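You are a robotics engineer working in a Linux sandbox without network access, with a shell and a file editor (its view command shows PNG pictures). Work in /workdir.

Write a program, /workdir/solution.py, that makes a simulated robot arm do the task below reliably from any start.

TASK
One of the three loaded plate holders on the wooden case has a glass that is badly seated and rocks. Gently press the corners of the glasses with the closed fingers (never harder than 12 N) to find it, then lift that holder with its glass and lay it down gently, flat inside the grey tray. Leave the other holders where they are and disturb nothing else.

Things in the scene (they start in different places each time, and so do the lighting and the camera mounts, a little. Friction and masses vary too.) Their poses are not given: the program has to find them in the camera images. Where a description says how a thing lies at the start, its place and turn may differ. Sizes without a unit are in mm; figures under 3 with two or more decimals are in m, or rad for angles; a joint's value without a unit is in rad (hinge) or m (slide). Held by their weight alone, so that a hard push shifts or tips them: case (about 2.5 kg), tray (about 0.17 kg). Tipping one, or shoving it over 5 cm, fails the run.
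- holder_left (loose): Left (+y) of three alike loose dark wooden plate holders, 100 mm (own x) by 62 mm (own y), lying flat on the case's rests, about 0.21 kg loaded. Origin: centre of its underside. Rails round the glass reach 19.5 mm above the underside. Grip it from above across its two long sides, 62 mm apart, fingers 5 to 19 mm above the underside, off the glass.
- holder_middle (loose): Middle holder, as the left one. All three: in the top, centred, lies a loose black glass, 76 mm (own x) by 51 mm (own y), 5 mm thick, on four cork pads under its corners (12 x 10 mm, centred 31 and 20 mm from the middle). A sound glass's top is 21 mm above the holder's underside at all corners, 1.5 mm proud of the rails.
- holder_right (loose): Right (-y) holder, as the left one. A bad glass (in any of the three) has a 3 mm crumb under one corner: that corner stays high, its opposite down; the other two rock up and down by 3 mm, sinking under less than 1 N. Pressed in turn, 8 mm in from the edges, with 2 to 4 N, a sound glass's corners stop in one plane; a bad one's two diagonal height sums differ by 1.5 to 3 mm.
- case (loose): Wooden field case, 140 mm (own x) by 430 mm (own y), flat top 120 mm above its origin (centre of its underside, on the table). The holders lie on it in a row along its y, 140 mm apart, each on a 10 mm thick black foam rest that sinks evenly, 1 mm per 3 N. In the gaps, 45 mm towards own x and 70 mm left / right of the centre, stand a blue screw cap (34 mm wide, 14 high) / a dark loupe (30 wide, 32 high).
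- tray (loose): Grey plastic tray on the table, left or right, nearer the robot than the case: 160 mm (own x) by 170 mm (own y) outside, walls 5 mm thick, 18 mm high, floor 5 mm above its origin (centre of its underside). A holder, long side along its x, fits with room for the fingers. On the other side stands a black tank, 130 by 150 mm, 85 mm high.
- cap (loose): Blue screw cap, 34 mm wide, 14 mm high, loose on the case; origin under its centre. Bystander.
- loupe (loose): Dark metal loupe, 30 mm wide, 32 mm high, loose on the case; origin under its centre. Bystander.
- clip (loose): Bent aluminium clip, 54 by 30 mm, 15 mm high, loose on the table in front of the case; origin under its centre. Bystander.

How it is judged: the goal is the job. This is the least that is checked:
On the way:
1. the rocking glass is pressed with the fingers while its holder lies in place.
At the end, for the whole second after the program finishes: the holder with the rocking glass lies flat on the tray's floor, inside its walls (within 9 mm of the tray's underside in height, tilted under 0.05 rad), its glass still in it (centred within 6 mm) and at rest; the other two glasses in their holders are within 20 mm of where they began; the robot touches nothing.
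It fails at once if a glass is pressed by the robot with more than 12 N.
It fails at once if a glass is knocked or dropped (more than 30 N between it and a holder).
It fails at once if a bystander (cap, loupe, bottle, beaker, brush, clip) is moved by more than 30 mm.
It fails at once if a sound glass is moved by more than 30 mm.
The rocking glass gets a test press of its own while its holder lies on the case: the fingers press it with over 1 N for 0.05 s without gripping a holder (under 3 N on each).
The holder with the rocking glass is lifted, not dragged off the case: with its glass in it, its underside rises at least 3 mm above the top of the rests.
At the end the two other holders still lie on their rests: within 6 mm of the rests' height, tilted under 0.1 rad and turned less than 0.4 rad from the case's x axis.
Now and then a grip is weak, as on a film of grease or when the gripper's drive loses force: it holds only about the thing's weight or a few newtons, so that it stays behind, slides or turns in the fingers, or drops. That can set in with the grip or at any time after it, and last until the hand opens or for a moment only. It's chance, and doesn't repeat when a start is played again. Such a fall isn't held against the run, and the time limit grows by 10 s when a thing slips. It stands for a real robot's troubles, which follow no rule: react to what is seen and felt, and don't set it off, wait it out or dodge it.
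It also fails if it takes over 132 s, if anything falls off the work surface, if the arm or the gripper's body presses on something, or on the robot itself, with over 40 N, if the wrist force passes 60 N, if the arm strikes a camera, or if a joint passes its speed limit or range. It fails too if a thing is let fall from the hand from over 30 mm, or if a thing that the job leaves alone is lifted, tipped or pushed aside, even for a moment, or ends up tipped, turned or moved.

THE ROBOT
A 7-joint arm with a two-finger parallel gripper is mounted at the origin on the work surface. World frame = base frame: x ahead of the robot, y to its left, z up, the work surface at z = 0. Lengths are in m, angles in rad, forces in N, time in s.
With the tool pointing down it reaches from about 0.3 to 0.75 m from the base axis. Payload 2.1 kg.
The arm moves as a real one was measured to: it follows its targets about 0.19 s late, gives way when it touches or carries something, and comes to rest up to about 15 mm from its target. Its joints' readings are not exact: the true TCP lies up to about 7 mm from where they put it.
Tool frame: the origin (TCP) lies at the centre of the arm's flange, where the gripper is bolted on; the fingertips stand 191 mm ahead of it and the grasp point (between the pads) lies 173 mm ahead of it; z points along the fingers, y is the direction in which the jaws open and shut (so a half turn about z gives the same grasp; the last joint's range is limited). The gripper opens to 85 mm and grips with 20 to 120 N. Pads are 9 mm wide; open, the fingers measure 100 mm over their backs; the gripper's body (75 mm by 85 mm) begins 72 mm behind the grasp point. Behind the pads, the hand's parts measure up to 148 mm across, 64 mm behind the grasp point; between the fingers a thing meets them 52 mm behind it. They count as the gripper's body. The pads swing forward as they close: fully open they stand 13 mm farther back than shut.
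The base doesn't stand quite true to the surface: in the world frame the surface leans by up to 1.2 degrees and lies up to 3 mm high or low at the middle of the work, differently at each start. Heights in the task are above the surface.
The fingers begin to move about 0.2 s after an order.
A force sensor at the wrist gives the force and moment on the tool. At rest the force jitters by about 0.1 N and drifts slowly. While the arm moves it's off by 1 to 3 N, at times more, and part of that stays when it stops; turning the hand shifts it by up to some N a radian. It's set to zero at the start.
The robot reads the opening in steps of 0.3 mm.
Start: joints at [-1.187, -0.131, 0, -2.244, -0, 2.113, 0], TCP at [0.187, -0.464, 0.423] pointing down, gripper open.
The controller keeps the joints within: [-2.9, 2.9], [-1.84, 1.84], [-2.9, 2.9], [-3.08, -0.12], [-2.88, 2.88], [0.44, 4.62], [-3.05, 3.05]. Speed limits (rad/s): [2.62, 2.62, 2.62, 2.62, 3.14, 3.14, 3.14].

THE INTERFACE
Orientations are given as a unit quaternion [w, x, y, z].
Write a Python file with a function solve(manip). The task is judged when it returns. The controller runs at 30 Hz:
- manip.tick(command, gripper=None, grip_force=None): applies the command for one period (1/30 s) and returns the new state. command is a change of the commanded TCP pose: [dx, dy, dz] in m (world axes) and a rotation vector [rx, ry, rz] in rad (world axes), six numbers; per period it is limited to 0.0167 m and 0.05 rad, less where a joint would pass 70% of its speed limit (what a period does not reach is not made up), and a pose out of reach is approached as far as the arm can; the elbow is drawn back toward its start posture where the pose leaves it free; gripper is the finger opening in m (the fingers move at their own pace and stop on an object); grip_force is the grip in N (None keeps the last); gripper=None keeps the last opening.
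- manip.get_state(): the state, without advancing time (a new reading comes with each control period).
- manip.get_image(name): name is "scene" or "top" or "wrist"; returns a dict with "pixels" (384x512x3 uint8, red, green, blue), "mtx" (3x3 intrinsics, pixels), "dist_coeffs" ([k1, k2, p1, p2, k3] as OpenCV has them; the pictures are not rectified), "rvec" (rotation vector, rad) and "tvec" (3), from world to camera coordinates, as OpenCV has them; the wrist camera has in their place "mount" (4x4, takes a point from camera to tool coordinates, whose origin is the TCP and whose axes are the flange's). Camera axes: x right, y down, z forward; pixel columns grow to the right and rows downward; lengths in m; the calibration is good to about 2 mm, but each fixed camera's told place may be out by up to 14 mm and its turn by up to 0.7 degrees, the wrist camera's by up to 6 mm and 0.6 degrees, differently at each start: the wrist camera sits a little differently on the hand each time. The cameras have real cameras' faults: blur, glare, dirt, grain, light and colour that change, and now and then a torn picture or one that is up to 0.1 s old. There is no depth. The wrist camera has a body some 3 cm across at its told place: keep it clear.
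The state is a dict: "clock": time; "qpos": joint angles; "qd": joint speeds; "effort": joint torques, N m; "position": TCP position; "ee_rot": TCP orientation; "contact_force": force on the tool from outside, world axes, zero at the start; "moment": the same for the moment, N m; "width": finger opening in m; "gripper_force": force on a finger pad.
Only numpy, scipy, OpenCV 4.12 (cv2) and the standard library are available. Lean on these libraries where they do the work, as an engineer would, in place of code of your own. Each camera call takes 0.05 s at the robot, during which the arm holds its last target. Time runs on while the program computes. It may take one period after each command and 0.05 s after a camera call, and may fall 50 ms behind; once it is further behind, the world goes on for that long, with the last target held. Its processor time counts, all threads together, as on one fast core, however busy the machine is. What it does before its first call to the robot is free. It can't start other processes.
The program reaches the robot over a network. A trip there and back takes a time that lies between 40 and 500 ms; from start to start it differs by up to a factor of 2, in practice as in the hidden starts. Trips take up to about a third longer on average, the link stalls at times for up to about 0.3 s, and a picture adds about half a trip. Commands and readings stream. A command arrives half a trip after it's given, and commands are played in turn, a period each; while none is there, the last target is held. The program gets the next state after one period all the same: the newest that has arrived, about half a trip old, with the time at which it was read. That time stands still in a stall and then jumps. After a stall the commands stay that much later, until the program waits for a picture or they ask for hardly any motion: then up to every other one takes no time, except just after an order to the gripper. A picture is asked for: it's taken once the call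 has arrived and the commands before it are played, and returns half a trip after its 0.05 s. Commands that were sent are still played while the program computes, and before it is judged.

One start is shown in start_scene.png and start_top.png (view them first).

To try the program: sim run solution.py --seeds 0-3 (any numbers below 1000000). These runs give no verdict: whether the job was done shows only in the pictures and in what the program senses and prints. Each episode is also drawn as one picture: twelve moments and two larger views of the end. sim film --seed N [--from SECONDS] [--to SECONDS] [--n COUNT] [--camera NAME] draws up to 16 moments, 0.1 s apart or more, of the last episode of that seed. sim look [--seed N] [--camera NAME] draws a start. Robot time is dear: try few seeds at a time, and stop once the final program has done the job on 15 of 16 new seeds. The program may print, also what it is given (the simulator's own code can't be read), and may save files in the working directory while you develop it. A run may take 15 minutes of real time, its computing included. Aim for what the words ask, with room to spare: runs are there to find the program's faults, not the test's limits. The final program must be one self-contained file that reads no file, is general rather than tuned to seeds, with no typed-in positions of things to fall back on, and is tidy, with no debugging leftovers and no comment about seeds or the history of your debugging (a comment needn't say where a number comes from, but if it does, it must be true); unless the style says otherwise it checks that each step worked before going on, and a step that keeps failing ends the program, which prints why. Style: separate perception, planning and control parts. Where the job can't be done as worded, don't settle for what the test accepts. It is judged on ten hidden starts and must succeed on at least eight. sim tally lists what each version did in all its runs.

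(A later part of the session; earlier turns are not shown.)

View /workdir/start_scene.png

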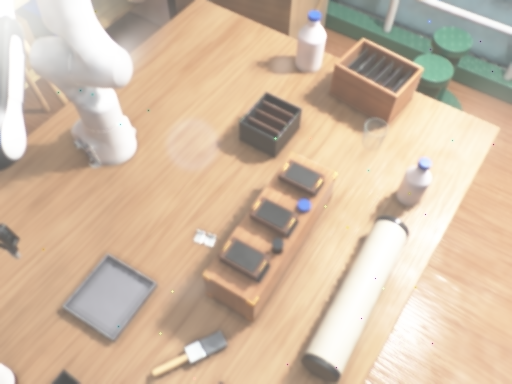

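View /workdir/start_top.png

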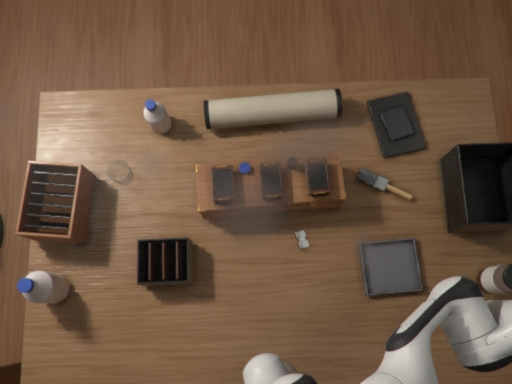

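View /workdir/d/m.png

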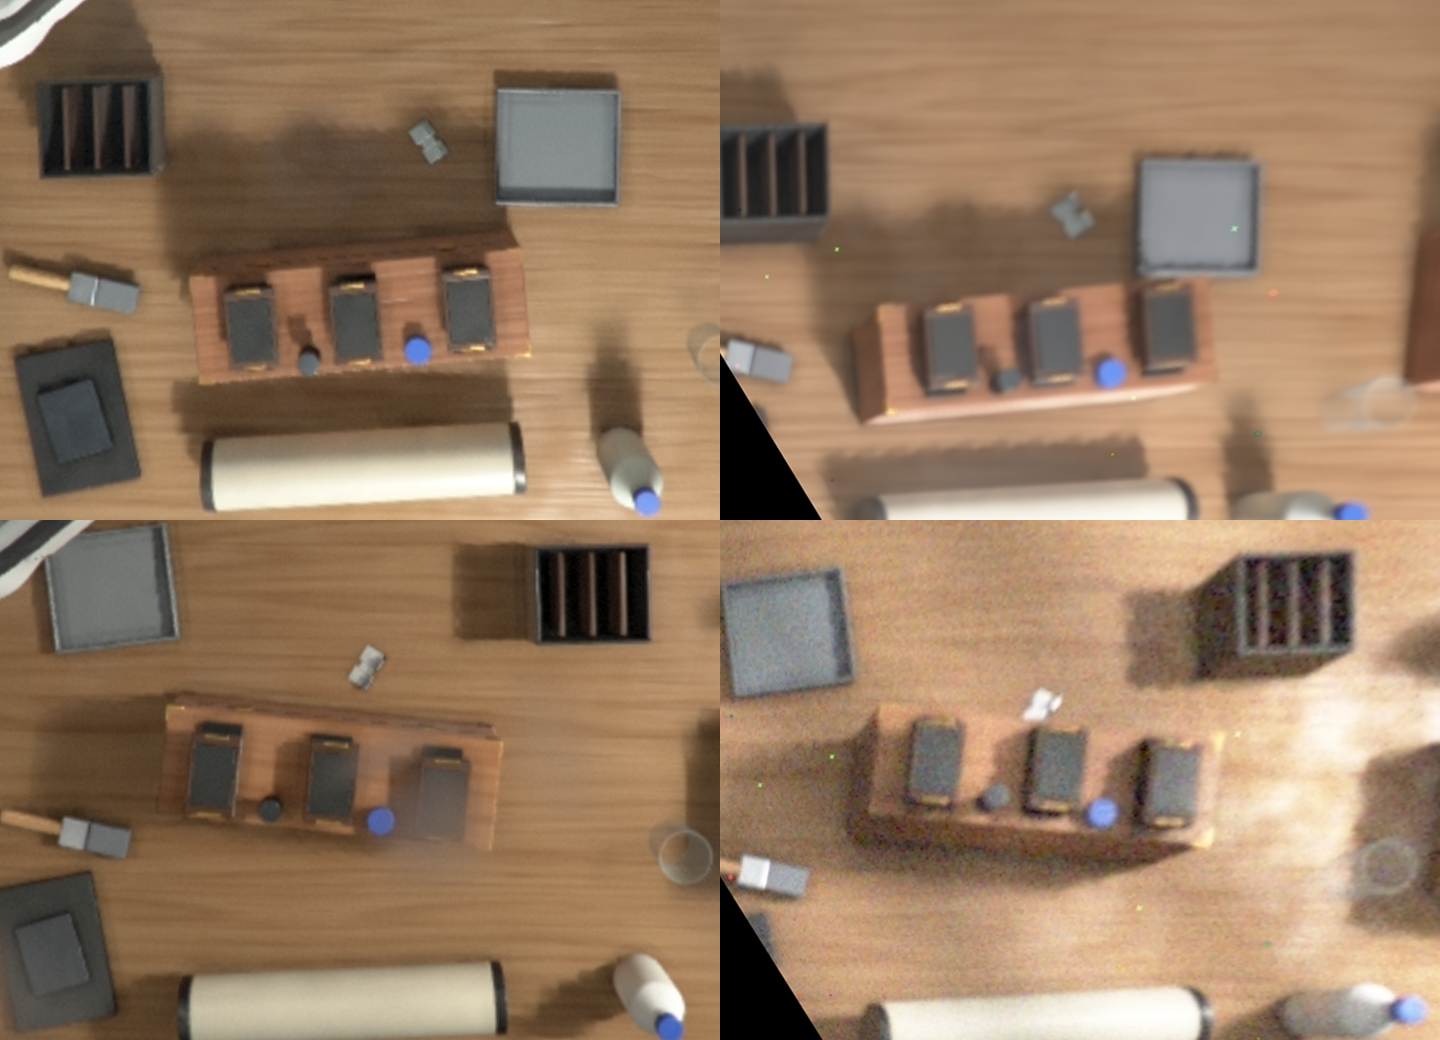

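```bash
cd /workdir; cat > e2.py <<'E'
import numpy as np, pickle, time, os
from scipy.spatial.transform import Rotation as Rot
def R_(q): return Rot.from_quat(q,scalar_first=True)
def solve(m):
    np.set_printoptions(precision=4,suppress=True)
    s=m.get_state(); L=[]; I=[]
    c={'p':s['position'].copy(),'R':R_(s['ee_rot'])}
    def tick(p,R,g=None):
        d=np.r_[p-c['p'],(R*c['R'].inv()).as_rotvec()]
        s=m.tick(d,gripper=g); c['p']=p.copy(); c['R']=R
        L.append(dict(s,cmd=p.copy(),cR=R.as_quat())); return s
    def down(y): return Rot.from_euler('z',y)*Rot.from_euler('x',np.pi)
    def move(p,y,T,g=None):
        p=np.array(p,float);p0=c['p'].copy();R0=c['R'];rv=(down(y)*R0.inv()).as_rotvec();n=int(T*30)
        for i in range(1,n+1):
            u=i/n;u=u*u*(3-2*u); tick(p0+u*(p-p0),Rot.from_rotvec(rv*u)*R0,g)
    def wait(T,g=None):
        for i in range(int(T*30)): s=tick(c['p'],c['R'],g)
        return s
    def pic():
        im=m.get_image('wrist'); s=wait(.1); I.append((im,s)); print(s['clock'],s['position']-c['p'],(R_(s['ee_rot'])*c['R'].inv()).as_rotvec(),s['contact_force'],s['width'])
    move([.62,0,.48],.1,3); wait(1.2); pic()
    wait(1.2,0); pic()
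    move([.64,0,.39],.1,1.5); wait(1.2); pic()
    move([.60,0,.39],.1,1); wait(1.2); pic()
    move([.60,0,.365],.1,1); s=wait(1.5); pic()
    f0=s['contact_force'][2]
    for rep,v in enumerate((.005,.01)):
        for i in range(400):
            s=tick(c['p']-[0,0,v/30],c['R'])
            if s['contact_force'][2]-f0>3: break
        wait(2); pic()
        move(c['p']+[0,0,.015],.1,1.5); s=wait(1.5); f0=s['contact_force'][2]
    for d in ([0,.03,0],[.05,0,0],[0,-.03,0],[-.05,0,0]):
        move(c['p']+d,.1,.7); wait(1.3)
    pickle.dump((L,I),open('/workdir/d/b.pkl','wb'))
E
sim run e2.py --seeds 1; python3 -c "import matplotlib" ; python3 -c "
import pickle,cv2,numpy as np
L,I=pickle.load(open('d/b.pkl','rb'))
I=[i[0]['pixels'][...,::-1] for i in I]
cv2.imwrite('d/m.png',np.vstack([np.hstack(I[i:i+3]) for i in (0,3)]))"
```

View /workdir/d/m.png

```text
seed 1: ran (45.95 s)
  peaks (forces smoothed over 0.04 s; joint_speed as a share of its limit): {'wrist_N': 7.12, 'joint_speed': 0.2}
  printed:
    4.7833 [ 0.0001  0.0003 -0.0029] [-0.0085 -0.0189 -0.0112] [ 0.2486  1.1326 -0.15  ] 0.08534599999999999
    6.7333 [ 0.0009  0.     -0.0035] [-0.0164 -0.0183 -0.0099] [0.0844 1.0363 0.18  ] 0.0
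    10.2333 [0.0018 0.0001 0.001 ] [-0.0146  0.0118 -0.0084] [0.2835 1.033  0.1846] 0.0
    13.1417 [ 0.0075  0.0001 -0.002 ] [-0.0155  0.0155 -0.0081] [0.4572 0.9716 0.1934] 0.0
    16.45 [0.0022 0.0001 0.0022] [-0.0153  0.0119 -0.0078] [0.3905 1.0265 0.0423] 0.0
    25.4583 [0.0016 0.0002 0.0101] [-0.0145  0.0084 -0.0073] [-0.8746  1.1169  4.6089] -0.0
    33.25 [0.0014 0.0002 0.0147] [-0.0143  0.0045 -0.0073] [-1.3856  1.0788  6.9761] -0.0
seed 1 drawn, picture: /workdir/pics/film_3_1.png
1 run
Traceback (most recent call last):
  File "<string>", line 1, in <module>
    import matplotlib
ModuleNotFoundError: No module named 'matplotlib'
```

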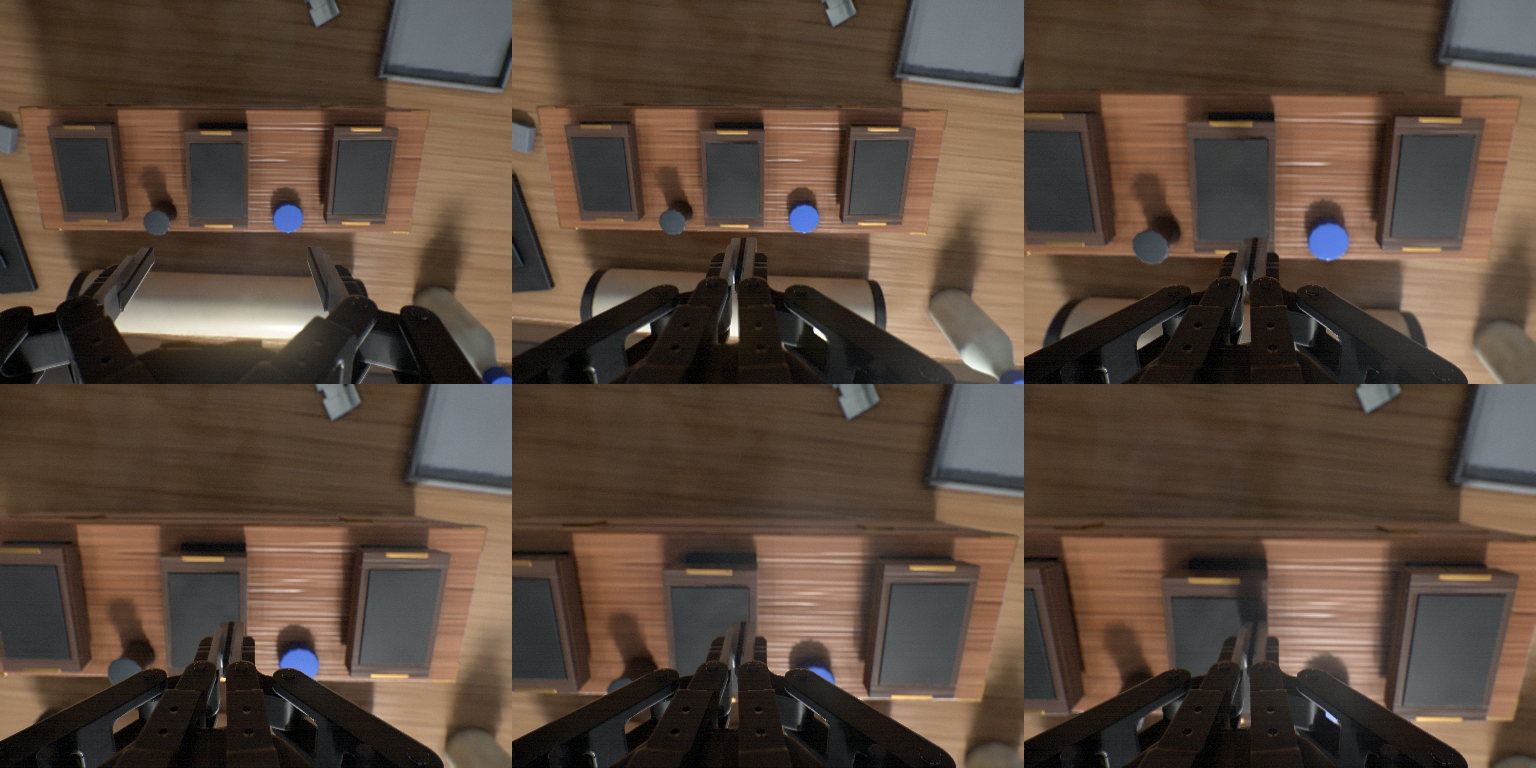

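```bash
cd /workdir; cat > plot.py <<'E'
import numpy as np, cv2
COL=[(200,0,0),(0,150,0),(0,0,220),(0,140,200),(160,0,160),(90,90,90),(200,160,0),(0,0,0)]*4
def panel(series,title='',W=1500,H=220,dots=False):
    im=np.full((H,W,3),255,np.uint8)
    X=np.concatenate([s[0] for s in series]);Y=np.concatenate([s[1] for s in series])
    x0,x1,y0,y1=X.min(),X.max(),Y.min(),Y.max()+1e-9
    fx=lambda x:60+(x-x0)/(x1-x0)*(W-70); fy=lambda y:H-18-(y-y0)/(y1-y0)*(H-30)
    def ticks(a,b,n):
        st=(b-a)/n;e=10**np.floor(np.log10(st));st=e*min((1,2,5,10),key=lambda k:abs(np.log(k*e/st)));return np.arange(np.ceil(a/st)*st,b,st)
    for t in ticks(x0,x1,W/80): cv2.line(im,(int(fx(t)),0),(int(fx(t)),H-16),(225,)*3);cv2.putText(im,f'{t:.5g}',(int(fx(t))-10,H-3),0,.38,(0,0,0))
    for t in ticks(y0,y1,H/30): cv2.line(im,(55,int(fy(t))),(W,int(fy(t))),(225,)*3);cv2.putText(im,f'{round(t,6):.5g}',(2,int(fy(t))+4),0,.38,(0,0,0))
    for (x,y),c in zip(series,COL):
        p=np.c_[fx(np.array(x)),fy(np.array(y))].astype(np.int32)
        if dots:
            for q in p: cv2.circle(im,tuple(map(int,q)),2,c,-1)
        else: cv2.polylines(im,[p],False,c,1,cv2.LINE_AA)
    cv2.putText(im,title,(70,14),0,.5,(0,0,0));return im
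E
cat > p1.py <<'E'
import pickle,sys
from plot import *
from scipy.spatial.transform import Rotation as Rot
L,I=pickle.load(open(sys.argv[1],'rb'))[:2]
g=lambda k:np.array([l[k] for l in L])
t=g('clock');p=g('position');c=g('cmd');F=g('contact_force');R=Rot.from_quat(g('ee_rot'),scalar_first=True);cR=Rot.from_quat(g('cR'))
tip=p+R.apply([0,0,.191]);ct=c+cR.apply([0,0,.191]);e=(R*cR.inv()).as_rotvec()
m=(t>float(sys.argv[2]))&(t<float(sys.argv[3]))
S=lambda A:[(t[m],A[m,i]) for i in range(A.shape[1])]
cv2.imwrite('d/m.png',np.vstack([panel(S(np.c_[tip[:,i],ct[:,i]]*1e3),'tip '+'xyz'[i]) for i in range(3)]+[panel(S(e*1e3),'rot err'),panel(S(F),'F')]))
print(np.unique(np.round(np.diff(t),3),return_counts=True))
E
python3 p1.py d/b.pkl 13 50
```

View /workdir/d/m.png

```text
(array([0.   , 0.008, 0.017, 0.025, 0.033, 0.042, 0.05 , 0.058, 0.067,
       0.075, 0.083, 0.092, 0.1  , 0.108, 0.117, 0.133, 0.675, 0.683,
       0.692, 0.7  , 0.725, 0.733]), array([ 40,  40,  63, 109, 773,  52,  34,  32,  13,  11,   6,   4,   3,
         5,   2,   1,   2,   1,   1,   1,   1,   1]))
```

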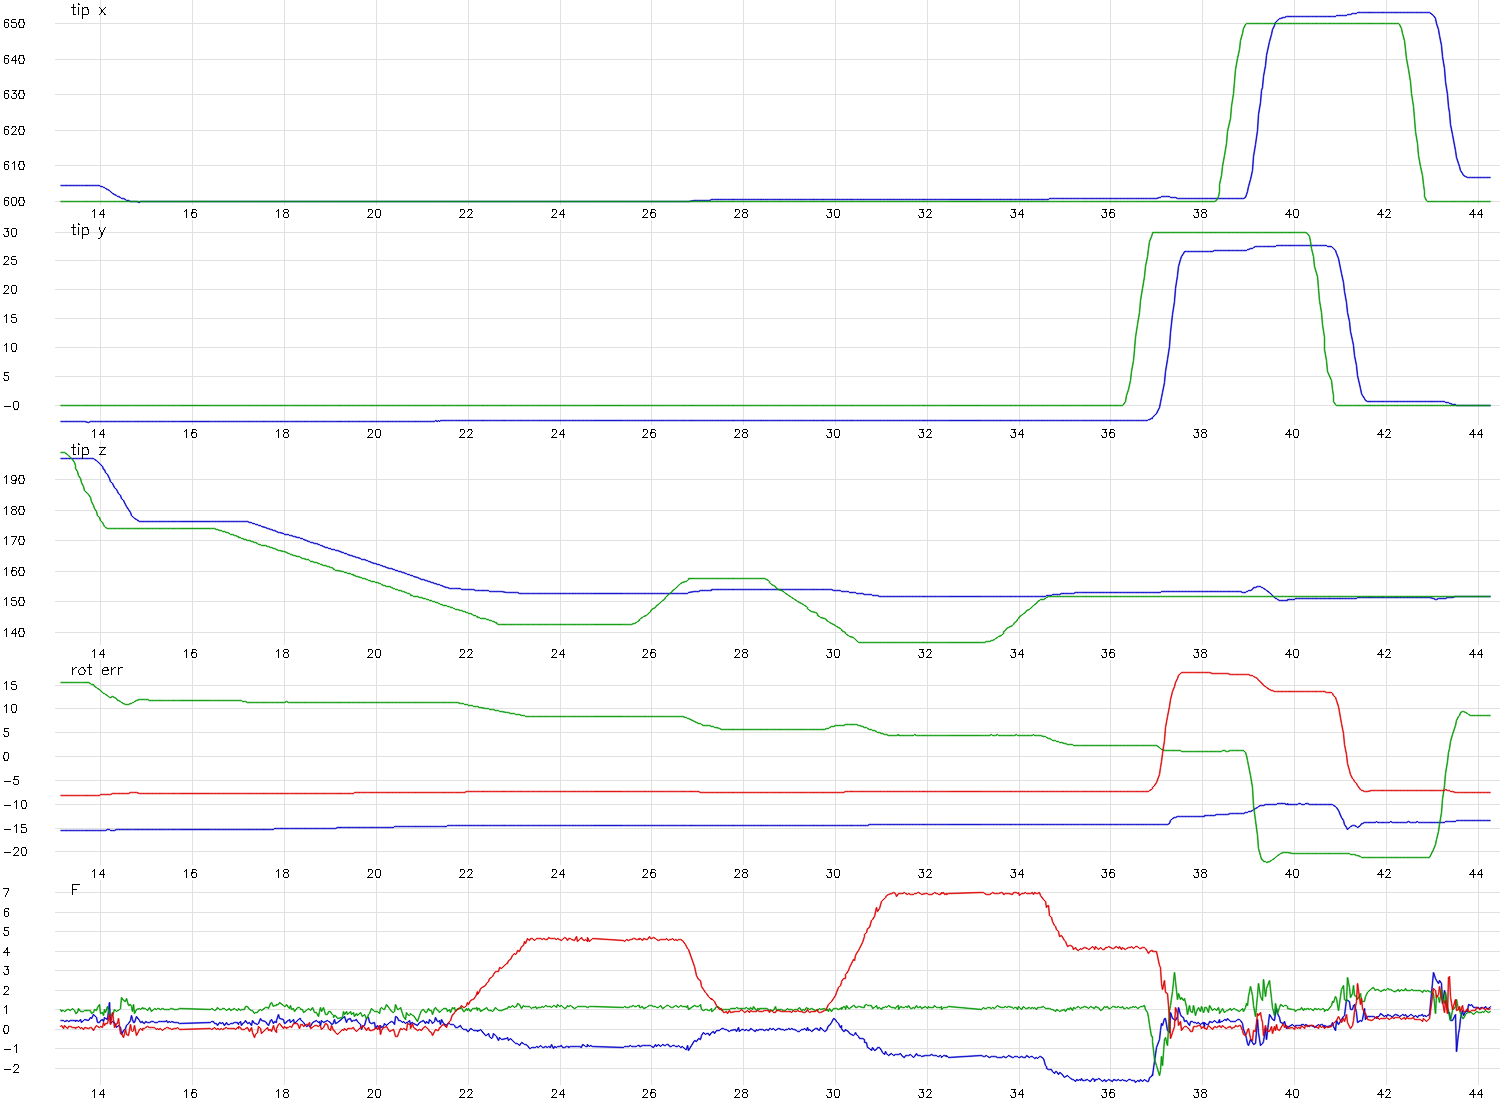

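```bash
cd /workdir; mkdir -p looks; for s in $(seq 0 29); do for c in top scene; do f=$(sim look --seed $s --camera $c | awk '{print $2}'); mv $f looks/${c}_$s.png; done; done; python3 -c "
import pickle,cv2,numpy as np
L,I=pickle.load(open('d/b.pkl','rb'))
a=I[0][0]['pixels'][90:290,20:420,::-1];b=I[2][0]['pixels'][90:290,110:510,::-1]
cv2.imwrite('d/m.png',cv2.resize(np.vstack([a,b]),None,fx=3,fy=3,interpolation=cv2.INTER_CUBIC))
I=[cv2.imread(f'looks/top_{s}.png')[90:340,90:440] for s in range(7,27)]
cv2.imwrite('d/m2.png',np.vstack([np.hstack(I[i:i+5]) for i in range(0,20,5)]))"
```

View /workdir/d/m.png

View /workdir/d/m2.png

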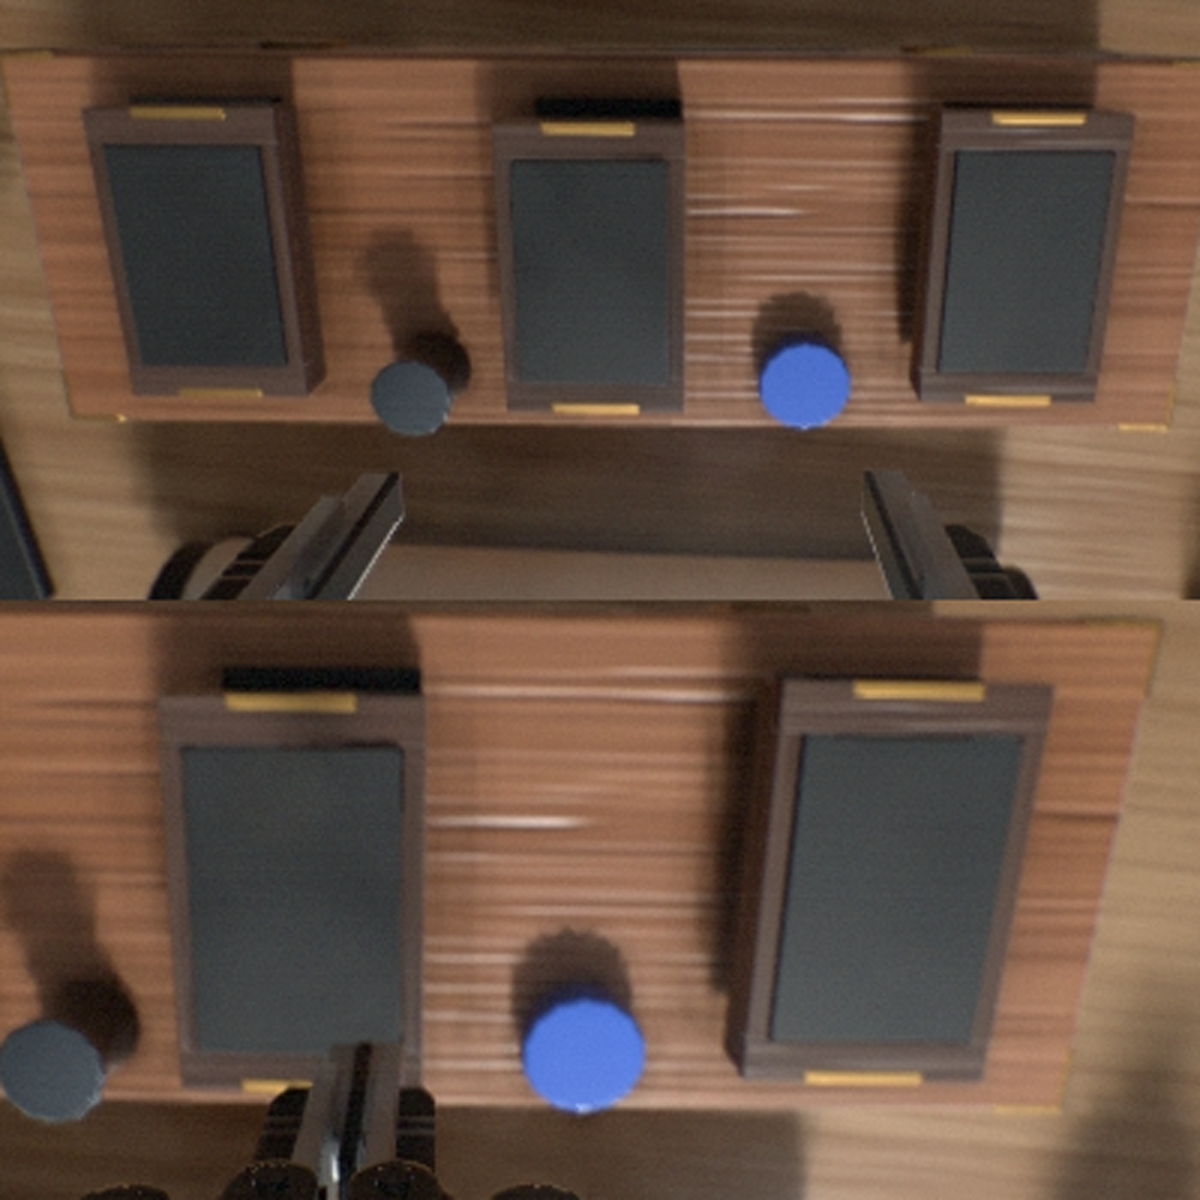

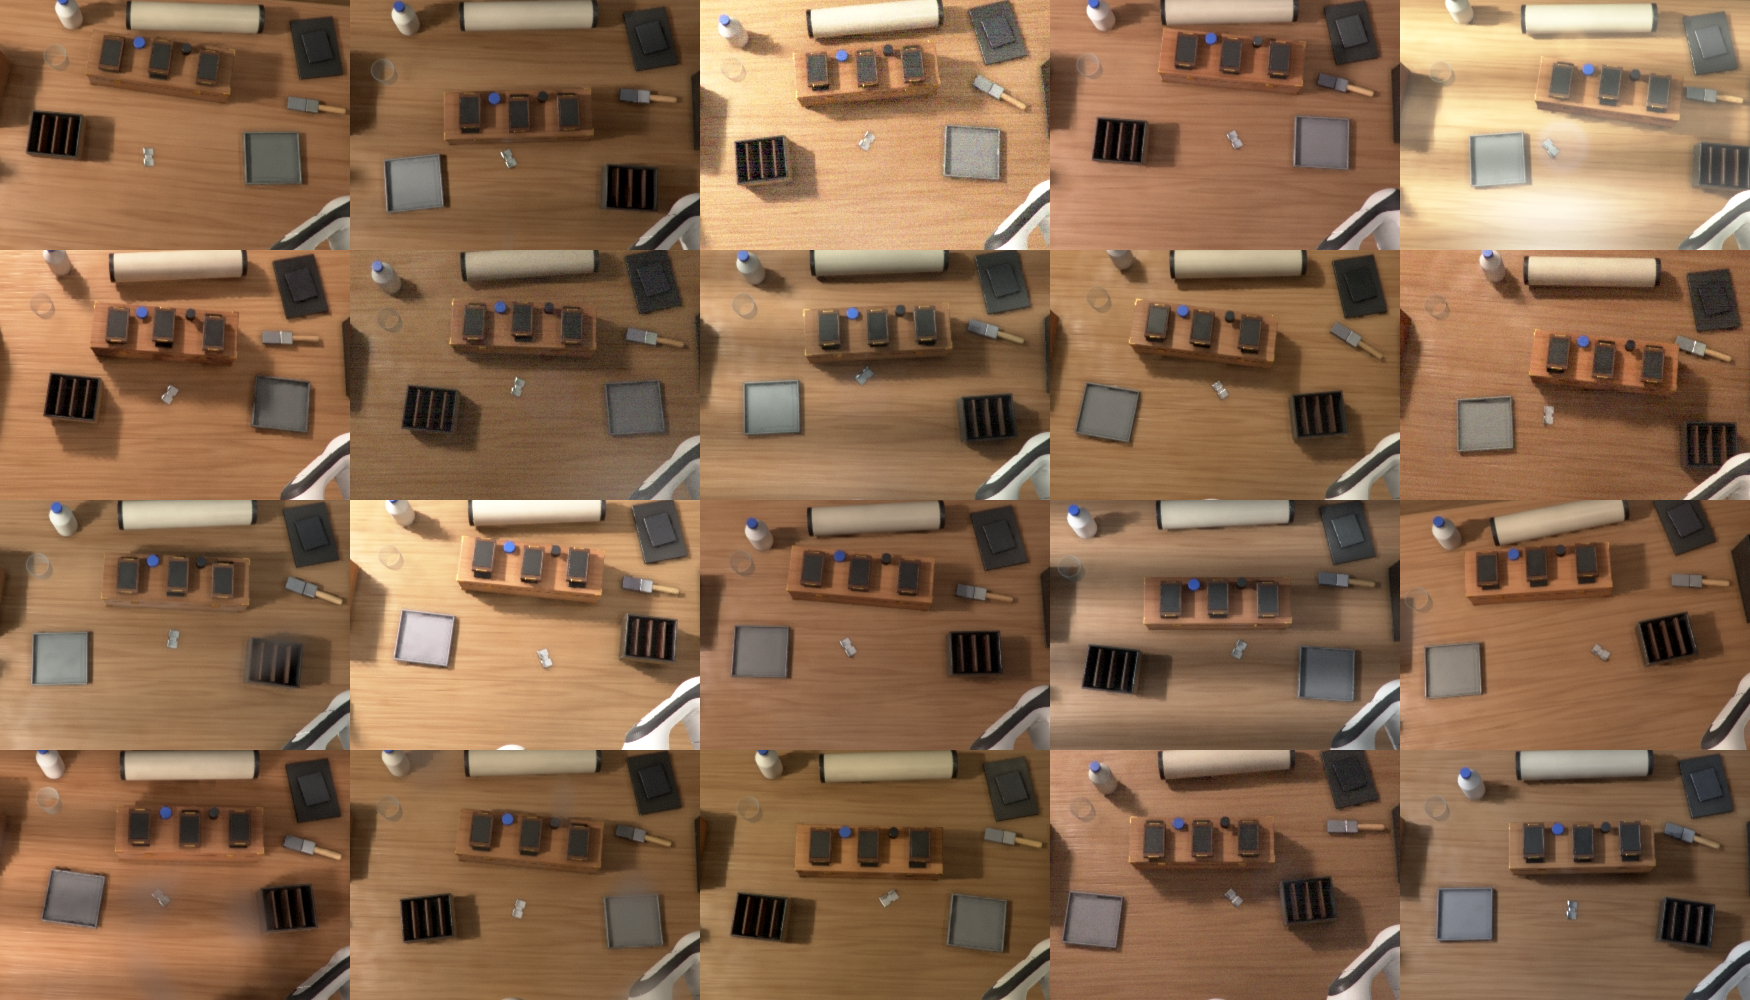

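```bash
cd /workdir; cat > part1.py <<'E'
"""Find the rocking glass by pressing its corners, then lay its holder in the tray.

Three parts: perception (pictures to poses), control (moving and feeling with a soft,
late arm) and planning (the steps of the job, their checks and retries).
Lengths are in m, angles in rad, forces in N; a pose is a 4x4 matrix.
"""
from dataclasses import dataclass

import cv2
import numpy as np
from scipy.ndimage import gaussian_filter1d
from scipy.optimize import least_squares
from scipy.spatial.transform import Rotation

cv2.setNumThreads(1)

# Sizes of the things.
GLASS = np.array([0.076, 0.051])
HOLDER = np.array([0.100, 0.062])
GLASS_TOP = 0.021           # above the holder's underside
CASE = np.array([0.140, 0.430])
CASE_TOP = 0.120
REST_TOP = 0.130
LOUPE_TOP = 0.152
HOLDER_PITCH = 0.140
FOAM_STIFFNESS = 3000.0     # N/m
TRAY = np.array([0.160, 0.170])
TRAY_WALL = 0.005
TRAY_RIM = 0.018
TRAY_FLOOR = 0.005

# The robot.
PERIOD = 1 / 30
TIP = 0.191                 # flange to closed fingertips
ARM_LAG = 0.19
TIME_LIMIT = 132.0

UP = np.array([0.0, 0.0, 1.0])


class Failure(Exception):
    """A step keeps failing: the job ends."""


def pose(position=(0, 0, 0), rotvec=(0, 0, 0)):
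    matrix = np.eye(4)
    matrix[:3, :3] = Rotation.from_rotvec(rotvec).as_matrix()
    matrix[:3, 3] = position
    return matrix


def flat_pose(position, yaw):
    return pose(position, yaw * UP)


def apply(matrix, points):
    return np.asarray(points) @ matrix[:3, :3].T + matrix[:3, 3]


def yaw_of(matrix):
    return np.arctan2(matrix[1, 0], matrix[0, 0])


def tilt_of(matrix):
    return np.arccos(np.clip(matrix[2, 2], -1, 1))


def rotvec_between(start, end):
    """The turn, in world axes, from one pose to another."""
    return Rotation.from_matrix(end[:3, :3] @ start[:3, :3].T).as_rotvec()


# ======================================================================== perception

class View:
    """A picture and the camera that took it."""

    def __init__(self, image, camera, hand=None):
        self.pixels = image["pixels"]
        self.matrix = np.asarray(image["mtx"], float)
        self.distortion = np.asarray(image["dist_coeffs"], float)
        self.camera = camera
        self.hand = hand

    @classmethod
    def fixed(cls, image):
        return cls(image, np.linalg.inv(pose(np.ravel(image["tvec"]), np.ravel(image["rvec"]))))

    def rectify(self, plane, half, step):
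        """Colours on a grid round the origin of a pose's xy plane, rows along its x."""
        counts = np.round(np.asarray(half) / step).astype(int)
        seen = np.linalg.inv(self.camera) @ plane
        corner = apply(seen, [*(-counts * step), 0])
        homography = np.column_stack([seen[:3, 1] * step, seen[:3, 0] * step, corner])
        maps = cv2.initUndistortRectifyMap(
            self.matrix, self.distortion, np.linalg.inv(homography), np.eye(3),
            tuple(int(n) for n in 2 * counts[::-1] + 1), cv2.CV_32FC1)
        patch = cv2.remap(self.pixels, *maps, cv2.INTER_LINEAR, borderMode=cv2.BORDER_REPLICATE)
        return patch.astype(np.float32)

    def rays(self, points):
        """Unit rays, in camera axes, towards points of the world."""
        seen = apply(np.linalg.inv(self.camera), points)
        return seen / np.linalg.norm(seen, axis=-1, keepdims=True)


def redness(patch):
    """High on wood, about zero on glass and grey plastic."""
    red, green, blue = cv2.split(patch)
    return (red - 0.5 * (green + blue)) / (red + 0.5 * (green + blue) + 20)


def brightness(patch):
    return np.log(patch.mean(axis=2) + 10)


def box(x, y, size, centre=(0, 0)):
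    return (np.abs(x - centre[0]) <= size[0] / 2) & (np.abs(y - centre[1]) <= size[1] / 2)


def contrast(high, low):
    """Kernel giving the mean over one mask less the mean over another."""
    return (high / high.sum() - low / low.sum()).astype(np.float32)


def side_kernels(x, y, size, band):
    """For each side of a rectangle: the band outside it less the band inside it."""
    kernels = []
    for across, along, (length, width) in ((x, y, size), (y, x, size[::-1])):
        for sign in (1, -1):
            out = sign * across - length / 2
            near = (np.abs(out) <= band) & (np.abs(along) <= 0.45 * width)
            kernels.append(contrast(near & (out > 0), near & (out < 0)))
    return kernels


def filtered(feature, kernels):
    return np.array([cv2.matchTemplate(feature, k, cv2.TM_CCORR) for k in kernels])


def row_score(patch, x, y):
    """Three dark, colourless holders in a row on wood."""
    kernels = []
    for place in (-HOLDER_PITCH, 0, HOLDER_PITCH):
        around = box(x, y, (CASE[0], HOLDER_PITCH), (0, place)) & ~box(x, y, HOLDER, (0, place))
        kernels.append(contrast(around, box(x, y, GLASS, (0, place))))
    each = filtered(redness(patch) + 0.2 * brightness(patch), kernels)
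    return (each.min(axis=0) + each.mean(axis=0)) / 2


def tray_score(patch, x, y):
    """A colourless square of the tray's size on wood, and not a dark one."""
    sides = filtered(redness(patch), side_kernels(x, y, TRAY, 0.02))
    around = box(x, y, TRAY + 0.04) & ~box(x, y, TRAY)
    darker = filtered(brightness(patch), [contrast(around, box(x, y, TRAY))])[0]
    return (sides.min(axis=0) + sides.mean(axis=0)) / 2 - 0.5 * np.maximum(darker - 0.3, 0)


def glass_score(patch, x, y):
    """A colourless rectangle of the glass's size inside brown rails."""
    sides = filtered(redness(patch), side_kernels(x, y, GLASS, 0.005))
    return (sides.min(axis=0) + sides.mean(axis=0)) / 2


def search(view, score, size, centre, reach, yaws, step, avoid=()):
    """The best-scoring level pose within reach of centre, and its score."""
    counts = np.ceil(np.asarray(size) / 2 / step).astype(int)
    x, y = np.meshgrid(*(np.arange(-n, n + 1) * step for n in counts), indexing="ij")
    best = (None, -np.inf)
    for yaw in yaws:
        plane = flat_pose(centre, yaw)
        scores = score(view.rectify(plane, counts * step + reach, step), x, y)
        cells = np.moveaxis(np.indices(scores.shape), 0, -1) - np.array(scores.shape) // 2
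        places = cells * step @ plane[:3, :2].T + centre
        for other in avoid:
            scores[np.linalg.norm(places[..., :2] - other[:2, 3], axis=-1) < HOLDER[1] / 2] = -np.inf
        cell = np.unravel_index(np.argmax(scores), scores.shape)
        if scores[cell] > best[1]:
            best = (flat_pose(places[cell], yaw), scores[cell])
    return best


def find_row(view):
    """The middle glass, anywhere in front of the robot."""
    return search(view, row_score, CASE, (0.55, 0, REST_TOP + GLASS_TOP), (0.25, 0.25),
                  np.arange(-0.4, 0.41, 0.05), 0.005)


def find_tray(view):
    """The tray's rim, anywhere in front of the robot."""
    return search(view, tray_score, TRAY + 0.04, (0.42, 0, TRAY_RIM), (0.22, 0.5),
                  np.arange(-0.3, 0.31, 0.1), 0.006)


def refind_tray(view, guess):
    return search(view, tray_score, TRAY + 0.04, guess[:3, 3], (0.06, 0.06),
                  yaw_of(guess) + np.arange(-0.24, 0.25, 0.04), 0.003)


@dataclass
class Outline:
    """Points seen on a glass's edges: their rays, and the axis and offset of each one's edge."""
    view: View
    rays: np.ndarray
    axes: np.ndarray
    offsets: np.ndarray

    def misfit(self, glass, camera):
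        """How far each point lies from its edge, given the glass's and the camera's poses."""
        eye = np.linalg.inv(glass) @ camera
        rays = self.rays @ eye[:3, :3].T
        points = eye[:3, 3] - rays * (eye[2, 3] / rays[:, 2:])
        return points[np.arange(len(points)), self.axes] - self.offsets


def trace_outline(view, glass, reach):
    """Look across the expected edges for the step from glass to rail."""
    step, pieces = 0.0005, 6
    feature = redness(view.rectify(glass, GLASS / 2 + 0.01, step))
    points, axes, offsets = [], [], []
    for axis, grid in enumerate((feature, feature.T)):
        across, along = ((np.arange(n) - n // 2) * step for n in grid.shape)
        for piece in np.array_split(np.flatnonzero(np.abs(along) < 0.45 * GLASS[1 - axis]), pieces):
            slope = gaussian_filter1d(grid[:, piece].mean(axis=1), 0.001 / step, order=1)
            for sign in (1, -1):
                edge = sign * GLASS[axis] / 2
                rise = np.where(np.abs(across - edge) <= reach, sign * slope, 0)
                peak = (np.abs(across - across[np.argmax(rise)]) <= 0.0015) * np.maximum(rise, 1e-9)
                point = np.zeros(3)
                point[axis] = np.average(across, weights=peak ** 2)
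                point[1 - axis] = along[piece].mean()
                points.append(point)
                axes.append(axis)
                offsets.append(edge)
    return Outline(view, view.rays(apply(glass, points)), np.array(axes), np.array(offsets))


EDGE_NOISE = 0.0005


def fit_glass(view, guess, height_doubt, tilt_doubt):
    """Fit the pose of a glass's top to its edges: the pose, the outline, the share that fits."""
    doubt = np.array([0.02, 0.02, height_doubt, tilt_doubt, tilt_doubt, 0.3])
    change = np.zeros(6)

    def changed(values):
        return guess @ pose(*np.split(values * doubt, 2))

    for reach in (0.004, 0.003):
        outline = trace_outline(view, changed(change), reach)
        change = least_squares(
            lambda values: np.r_[outline.misfit(changed(values), view.camera) / EDGE_NOISE, values],
            change, loss="soft_l1", ftol=1e-3).x
    misfit = outline.misfit(changed(change), view.camera)
    return changed(change), outline, np.mean(np.abs(misfit) < 2 * EDGE_NOISE)


def find_glass(view, guess, reach, turn=0.2, height_doubt=0.01, tilt_doubt=0.03, avoid=()):
    """The pose and outline of the glass near guess, or None if none is seen."""
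    found, score = search(view, glass_score, GLASS + 0.012, guess[:3, 3], (reach, reach),
                          yaw_of(guess) + np.arange(-turn, turn + 0.01, 0.05), 0.0015, avoid)
    glass, outline, share = fit_glass(view, found, height_doubt, tilt_doubt)
    print('   glass', np.round(glass[:3, 3], 4), round(yaw_of(glass), 3), np.round(glass[:2, 2], 3), round(score, 3), round(share, 2))  #DBG
    return (glass, outline) if score > 0.02 and share >= 0.7 else None


def calibrate_mount(mount, outlines, glass):
    """Correct the wrist camera's mount from views of one glass with the hand turned."""
    doubt = np.array([0.004] * 3 + [0.006] * 3 + [0.02] * 3 + [0.05] * 3)

    def changed(values):
        shift, turn, glass_shift, glass_turn = np.split(values * doubt, 4)
        return mount @ pose(shift, turn), glass @ pose(glass_shift, glass_turn)

    def misfit(values):
        new_mount, new_glass = changed(values)
        return np.concatenate([o.misfit(new_glass, o.view.hand @ new_mount) for o in outlines])

    values = least_squares(lambda v: np.r_[misfit(v) / (2 * EDGE_NOISE), v], np.zeros(12),
                           loss="soft_l1", ftol=1e-4).x
    return *changed(values), np.median(np.abs(misfit(values)))

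E
cat > t1.py <<'E'
import pickle,time
from part1 import *
D=pickle.load(open('d/a0.pkl','rb'))
def draw(img,v,T,size,col):
    P=apply(np.linalg.inv(v.camera)@T,np.array([[1,1,0],[1,-1,0],[-1,-1,0],[-1,1,0]])*np.r_[size,0]/2)
    uv=cv2.projectPoints(P,np.zeros(3),np.zeros(3),v.matrix,v.distortion)[0]
    cv2.polylines(img,[(uv*16).astype(np.int32)],True,col,1,cv2.LINE_AA,4)
if __name__=='__main__':
  for cam in('top','scene'):
    out=[]
    for s in range(30):
        im=dict(D[cam]);b=cv2.imread(f'looks/{cam}_{s}.png');im['pixels']=b[...,::-1].copy();v=View.fixed(im)
        t=time.process_time();r,a=find_row(v);t1=time.process_time();T,c=find_tray(v);t2=time.process_time()
        print(cam,s,r[:2,3].round(3),round(yaw_of(r),2),round(a,3),T[:2,3].round(3),round(yaw_of(T),2),round(c,3),round(t1-t,2),round(t2-t1,2))
        draw(b,v,r,CASE,(0,255,0));draw(b,v,T,TRAY,(0,0,255));out.append(cv2.resize(b,(320,240),interpolation=cv2.INTER_AREA))
    cv2.imwrite(f'd/{cam}.png',np.vstack([np.hstack(out[i:i+6]) for i in range(0,30,6)]))
  L,I=pickle.load(open('d/b.pkl','rb'));out=[]
  for im,s in I[:3]:
    H=np.eye(4);H[:3,:3]=Rotation.from_quat(s['ee_rot'],scalar_first=True).as_matrix();H[:3,3]=s['position']
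    v=View(im,H@im['mount'],H)
    for y in(-.14,0,.14):
        t=time.process_time();find_glass(v,flat_pose([.6,y,.151],.1),.045);print(time.process_time()-t)
E
python3 t1.py
```

View /workdir/d/scene.png

```text
top 0 [ 0.514 -0.011] -0.1 0.149 [ 0.271 -0.316] 0.1 0.129 0.06 0.02
top 1 [ 0.601 -0.005] 0.1 0.219 [0.396 0.27 ] 0.0 0.159 0.04 0.02
top 2 [0.505 0.002] -0.05 0.262 [0.282 0.336] 0.0 0.162 0.04 0.02
top 3 [ 0.665 -0.02 ] -0.0 0.21 [0.498 0.33 ] 0.0 0.15 0.04 0.02
top 4 [0.613 0.084] -0.2 0.225 [ 0.322 -0.195] -0.1 0.139 0.04 0.02
top 5 [0.561 0.081] 0.05 0.195 [ 0.356 -0.277] -0.1 0.157 0.04 0.02
top 6 [0.55 0.  ] -0.15 0.235 [ 0.306 -0.307] 0.1 0.184 0.04 0.02
top 7 [0.657 0.05 ] -0.2 0.211 [ 0.372 -0.276] 0.0 0.175 0.04 0.02
top 8 [0.497 0.033] -0.05 0.236 [0.317 0.364] 0.1 0.171 0.04 0.02
top 9 [0.628 0.034] 0.05 0.202 [ 0.386 -0.28 ] -0.1 0.14 0.04 0.02
top 10 [ 0.664 -0.012] -0.15 0.231 [ 0.416 -0.277] -0.1 0.164 0.04 0.02
top 11 [ 0.577 -0.09 ] -0.15 0.184 [0.388 0.256] 0.1 0.081 0.04 0.02
top 12 [0.604 0.04 ] -0.1 0.217 [ 0.383 -0.305] -0.2 0.173 0.04 0.02
top 13 [0.621 0.016] -0.05 0.201 [ 0.372 -0.318] 0.0 0.121 0.04 0.02
top 14 [0.605 0.005] -0.0 0.209 [0.396 0.336] 0.0 0.16 0.04 0.02
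top 15 [0.606 0.072] -0.15 0.195 [0.381 0.381] -0.2 0.157 0.05 0.02
top 16 [ 0.503 -0.074] -0.15 0.236 [0.342 0.294] 0.0 0.153 0.05 0.02
top 17 [0.601 0.005] -0.1 0.197 [0.396 0.372] 0.0 0.143 0.04 0.02
top 18 [ 0.65 -0.01] -0.15 0.179 [0.456 0.329] -0.2 0.119 0.04 0.02
top 19 [0.616 0.054] -0.1 0.269 [0.415 0.374] -0.1 0.133 0.04 0.02
top 20 [0.542 0.03 ] -0.05 0.224 [ 0.325 -0.286] -0.1 0.142 0.04 0.02
top 21 [0.644 0.12 ] 0.05 0.242 [0.36  0.396] 0.0 0.131 0.04 0.02
top 22 [ 0.598 -0.032] -0.05 0.271 [0.42  0.331] -0.2 0.169 0.07 0.03
top 23 [ 0.575 -0.004] -0.15 0.22 [ 0.33  -0.306] 0.0 0.105 0.04 0.02
top 24 [0.547 0.03 ] -0.05 0.246 [ 0.325 -0.287] -0.2 0.172 0.04 0.02
top 25 [0.57  0.075] -0.0 0.212 [0.36  0.428] -0.1 0.134 0.04 0.02
top 26 [ 0.56 -0.01] -0.0 0.251 [0.378 0.36 ] 0.0 0.154 0.04 0.02
top 27 [0.545 0.   ] -0.1 0.223 [0.326 0.329] -0.1 0.171 0.05 0.02
top 28 [ 0.561 -0.041] -0.1 0.213 [ 0.321 -0.396] 0.1 0.139 0.04 0.02
top 29 [ 0.575 -0.05 ] -0.0 0.241 [ 0.387 -0.389] -0.1 0.154 0.05 0.02
scene 0 [ 0.531 -0.043] -0.1 0.152 [ 0.29  -0.327] 0.1 0.143 0.05 0.02
scene 1 [ 0.629 -0.032] 0.1 0.175 [0.414 0.246] 0.0 0.126 0.04 0.02
scene 2 [ 0.504 -0.005] -0.1 0.174 [0.294 0.362] -0.1 0.099 0.04 0.02
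scene 3 [0.655 0.01 ] -0.0 0.119 [0.462 0.366] 0.1 0.089 0.04 0.02
scene 4 [0.637 0.067] -0.1 0.13 [ 0.378 -0.228] 0.0 0.125 0.04 0.02
scene 5 [0.555 0.055] -0.0 0.151 [ 0.332 -0.281] -0.1 0.129 0.04 0.02
scene 6 [ 0.581 -0.038] -0.1 0.126 [ 0.351 -0.339] 0.1 0.127 0.04 0.02
scene 7 [0.654 0.075] -0.05 0.101 [ 0.43  -0.276] 0.1 0.137 0.04 0.02
scene 8 [0.53  0.001] -0.05 0.098 [0.338 0.335] 0.1 0.077 0.05 0.02
scene 9 [ 0.635 -0.005] -0.0 0.145 [ 0.395 -0.311] -0.1 0.128 0.05 0.02
scene 10 [ 0.648 -0.035] -0.05 0.135 [ 0.414 -0.312] 0.0 0.129 0.05 0.02
scene 11 [ 0.611 -0.097] -0.1 0.185 [0.394 0.263] 0.1 0.126 0.05 0.02
scene 12 [0.616 0.017] -0.05 0.138 [ 0.394 -0.317] -0.1 0.133 0.04 0.02
scene 13 [ 0.64  -0.004] -0.05 0.163 [ 0.384 -0.324] 0.0 0.134 0.05 0.02
scene 14 [ 0.581 -0.018] 0.05 0.159 [0.354 0.312] 0.0 0.136 0.05 0.02
scene 15 [0.596 0.061] -0.1 0.165 [0.347 0.364] -0.2 0.121 0.05 0.02
scene 16 [ 0.545 -0.085] -0.0 0.131 [0.32  0.279] 0.1 0.099 0.05 0.02
scene 17 [ 0.638 -0.024] -0.1 0.055 [0.396 0.366] 0.0 0.026 0.05 0.02
scene 18 [ 0.65  -0.005] -0.1 0.156 [0.437 0.348] -0.1 0.1 0.05 0.02
scene 19 [0.641 0.006] -0.1 0.134 [0.436 0.336] -0.1 0.103 0.04 0.02
scene 20 [ 0.531 -0.011] 0.05 0.139 [ 0.336 -0.336] 0.0 0.119 0.05 0.02
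scene 21 [0.66  0.035] -0.0 0.053 [ 0.403 -0.255] 0.1 0.049 0.05 0.03
scene 22 [ 0.605 -0.03 ] -0.0 0.149 [0.412 0.339] -0.1 0.098 0.05 0.02
scene 23 [ 0.59  -0.029] -0.2 0.095 [ 0.336 -0.312] 0.0 0.123 0.05 0.02
scene 24 [0.555 0.015] -0.0 0.121 [ 0.336 -0.293] -0.1 0.12 0.05 0.02
scene 25 [0.578 0.059] -0.05 0.141 [0.376 0.45 ] -0.2 0.084 0.05 0.02
scene 26 [0.575 0.001] 0.05 0.174 [0.36  0.366] 0.0 0.117 0.04 0.02
scene 27 [ 0.56  -0.001] -0.1 0.075 [0.328 0.341] -0.1 0.037 0.05 0.02
scene 28 [ 0.612 -0.068] -0.05 0.131 [ 0.378 -0.426] 0.1 0.129 0.05 0.02
scene 29 [ 0.595 -0.05 ] -0.1 0.103 [ 0.396 -0.362] -0.2 0.086 0.05 0.02
   glass [ 0.6334 -0.1632  0.1529] 0.076 [0.007 0.034] 0.12 1.0
0.031910125000000455
   glass [ 0.6267 -0.0305  0.1546] 0.081 [-0.006  0.   ] 0.095 1.0
0.026463120999999923
   glass [0.6111 0.1128 0.1502] 0.074 [-0.002 -0.007] 0.097 1.0
0.02573069899999947
   glass [ 0.6331 -0.1618  0.1529] 0.072 [0.014 0.027] 0.119 1.0
0.028439311999999717
   glass [ 0.6263 -0.0294  0.1547] 0.076 [-0.02  -0.019] 0.099 1.0
0.026252249999999755
   glass [0.6108 0.1139 0.1511] 0.073 [-0.001 -0.01 ] 0.096 1.0
0.024508557999999958
   glass [ 0.6329 -0.1609  0.1489] 0.098 [-0.037 -0.113] 0.06 0.92
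0.03275938500000031
   glass [ 0.6259 -0.0288  0.1528] 0.082 [-0.018  0.029] 0.096 0.92
0.024355487999999426
   glass [0.6101 0.1143 0.1512] 0.083 [ 0.008 -0.007] 0.095 1.0
0.026306710000000066
```

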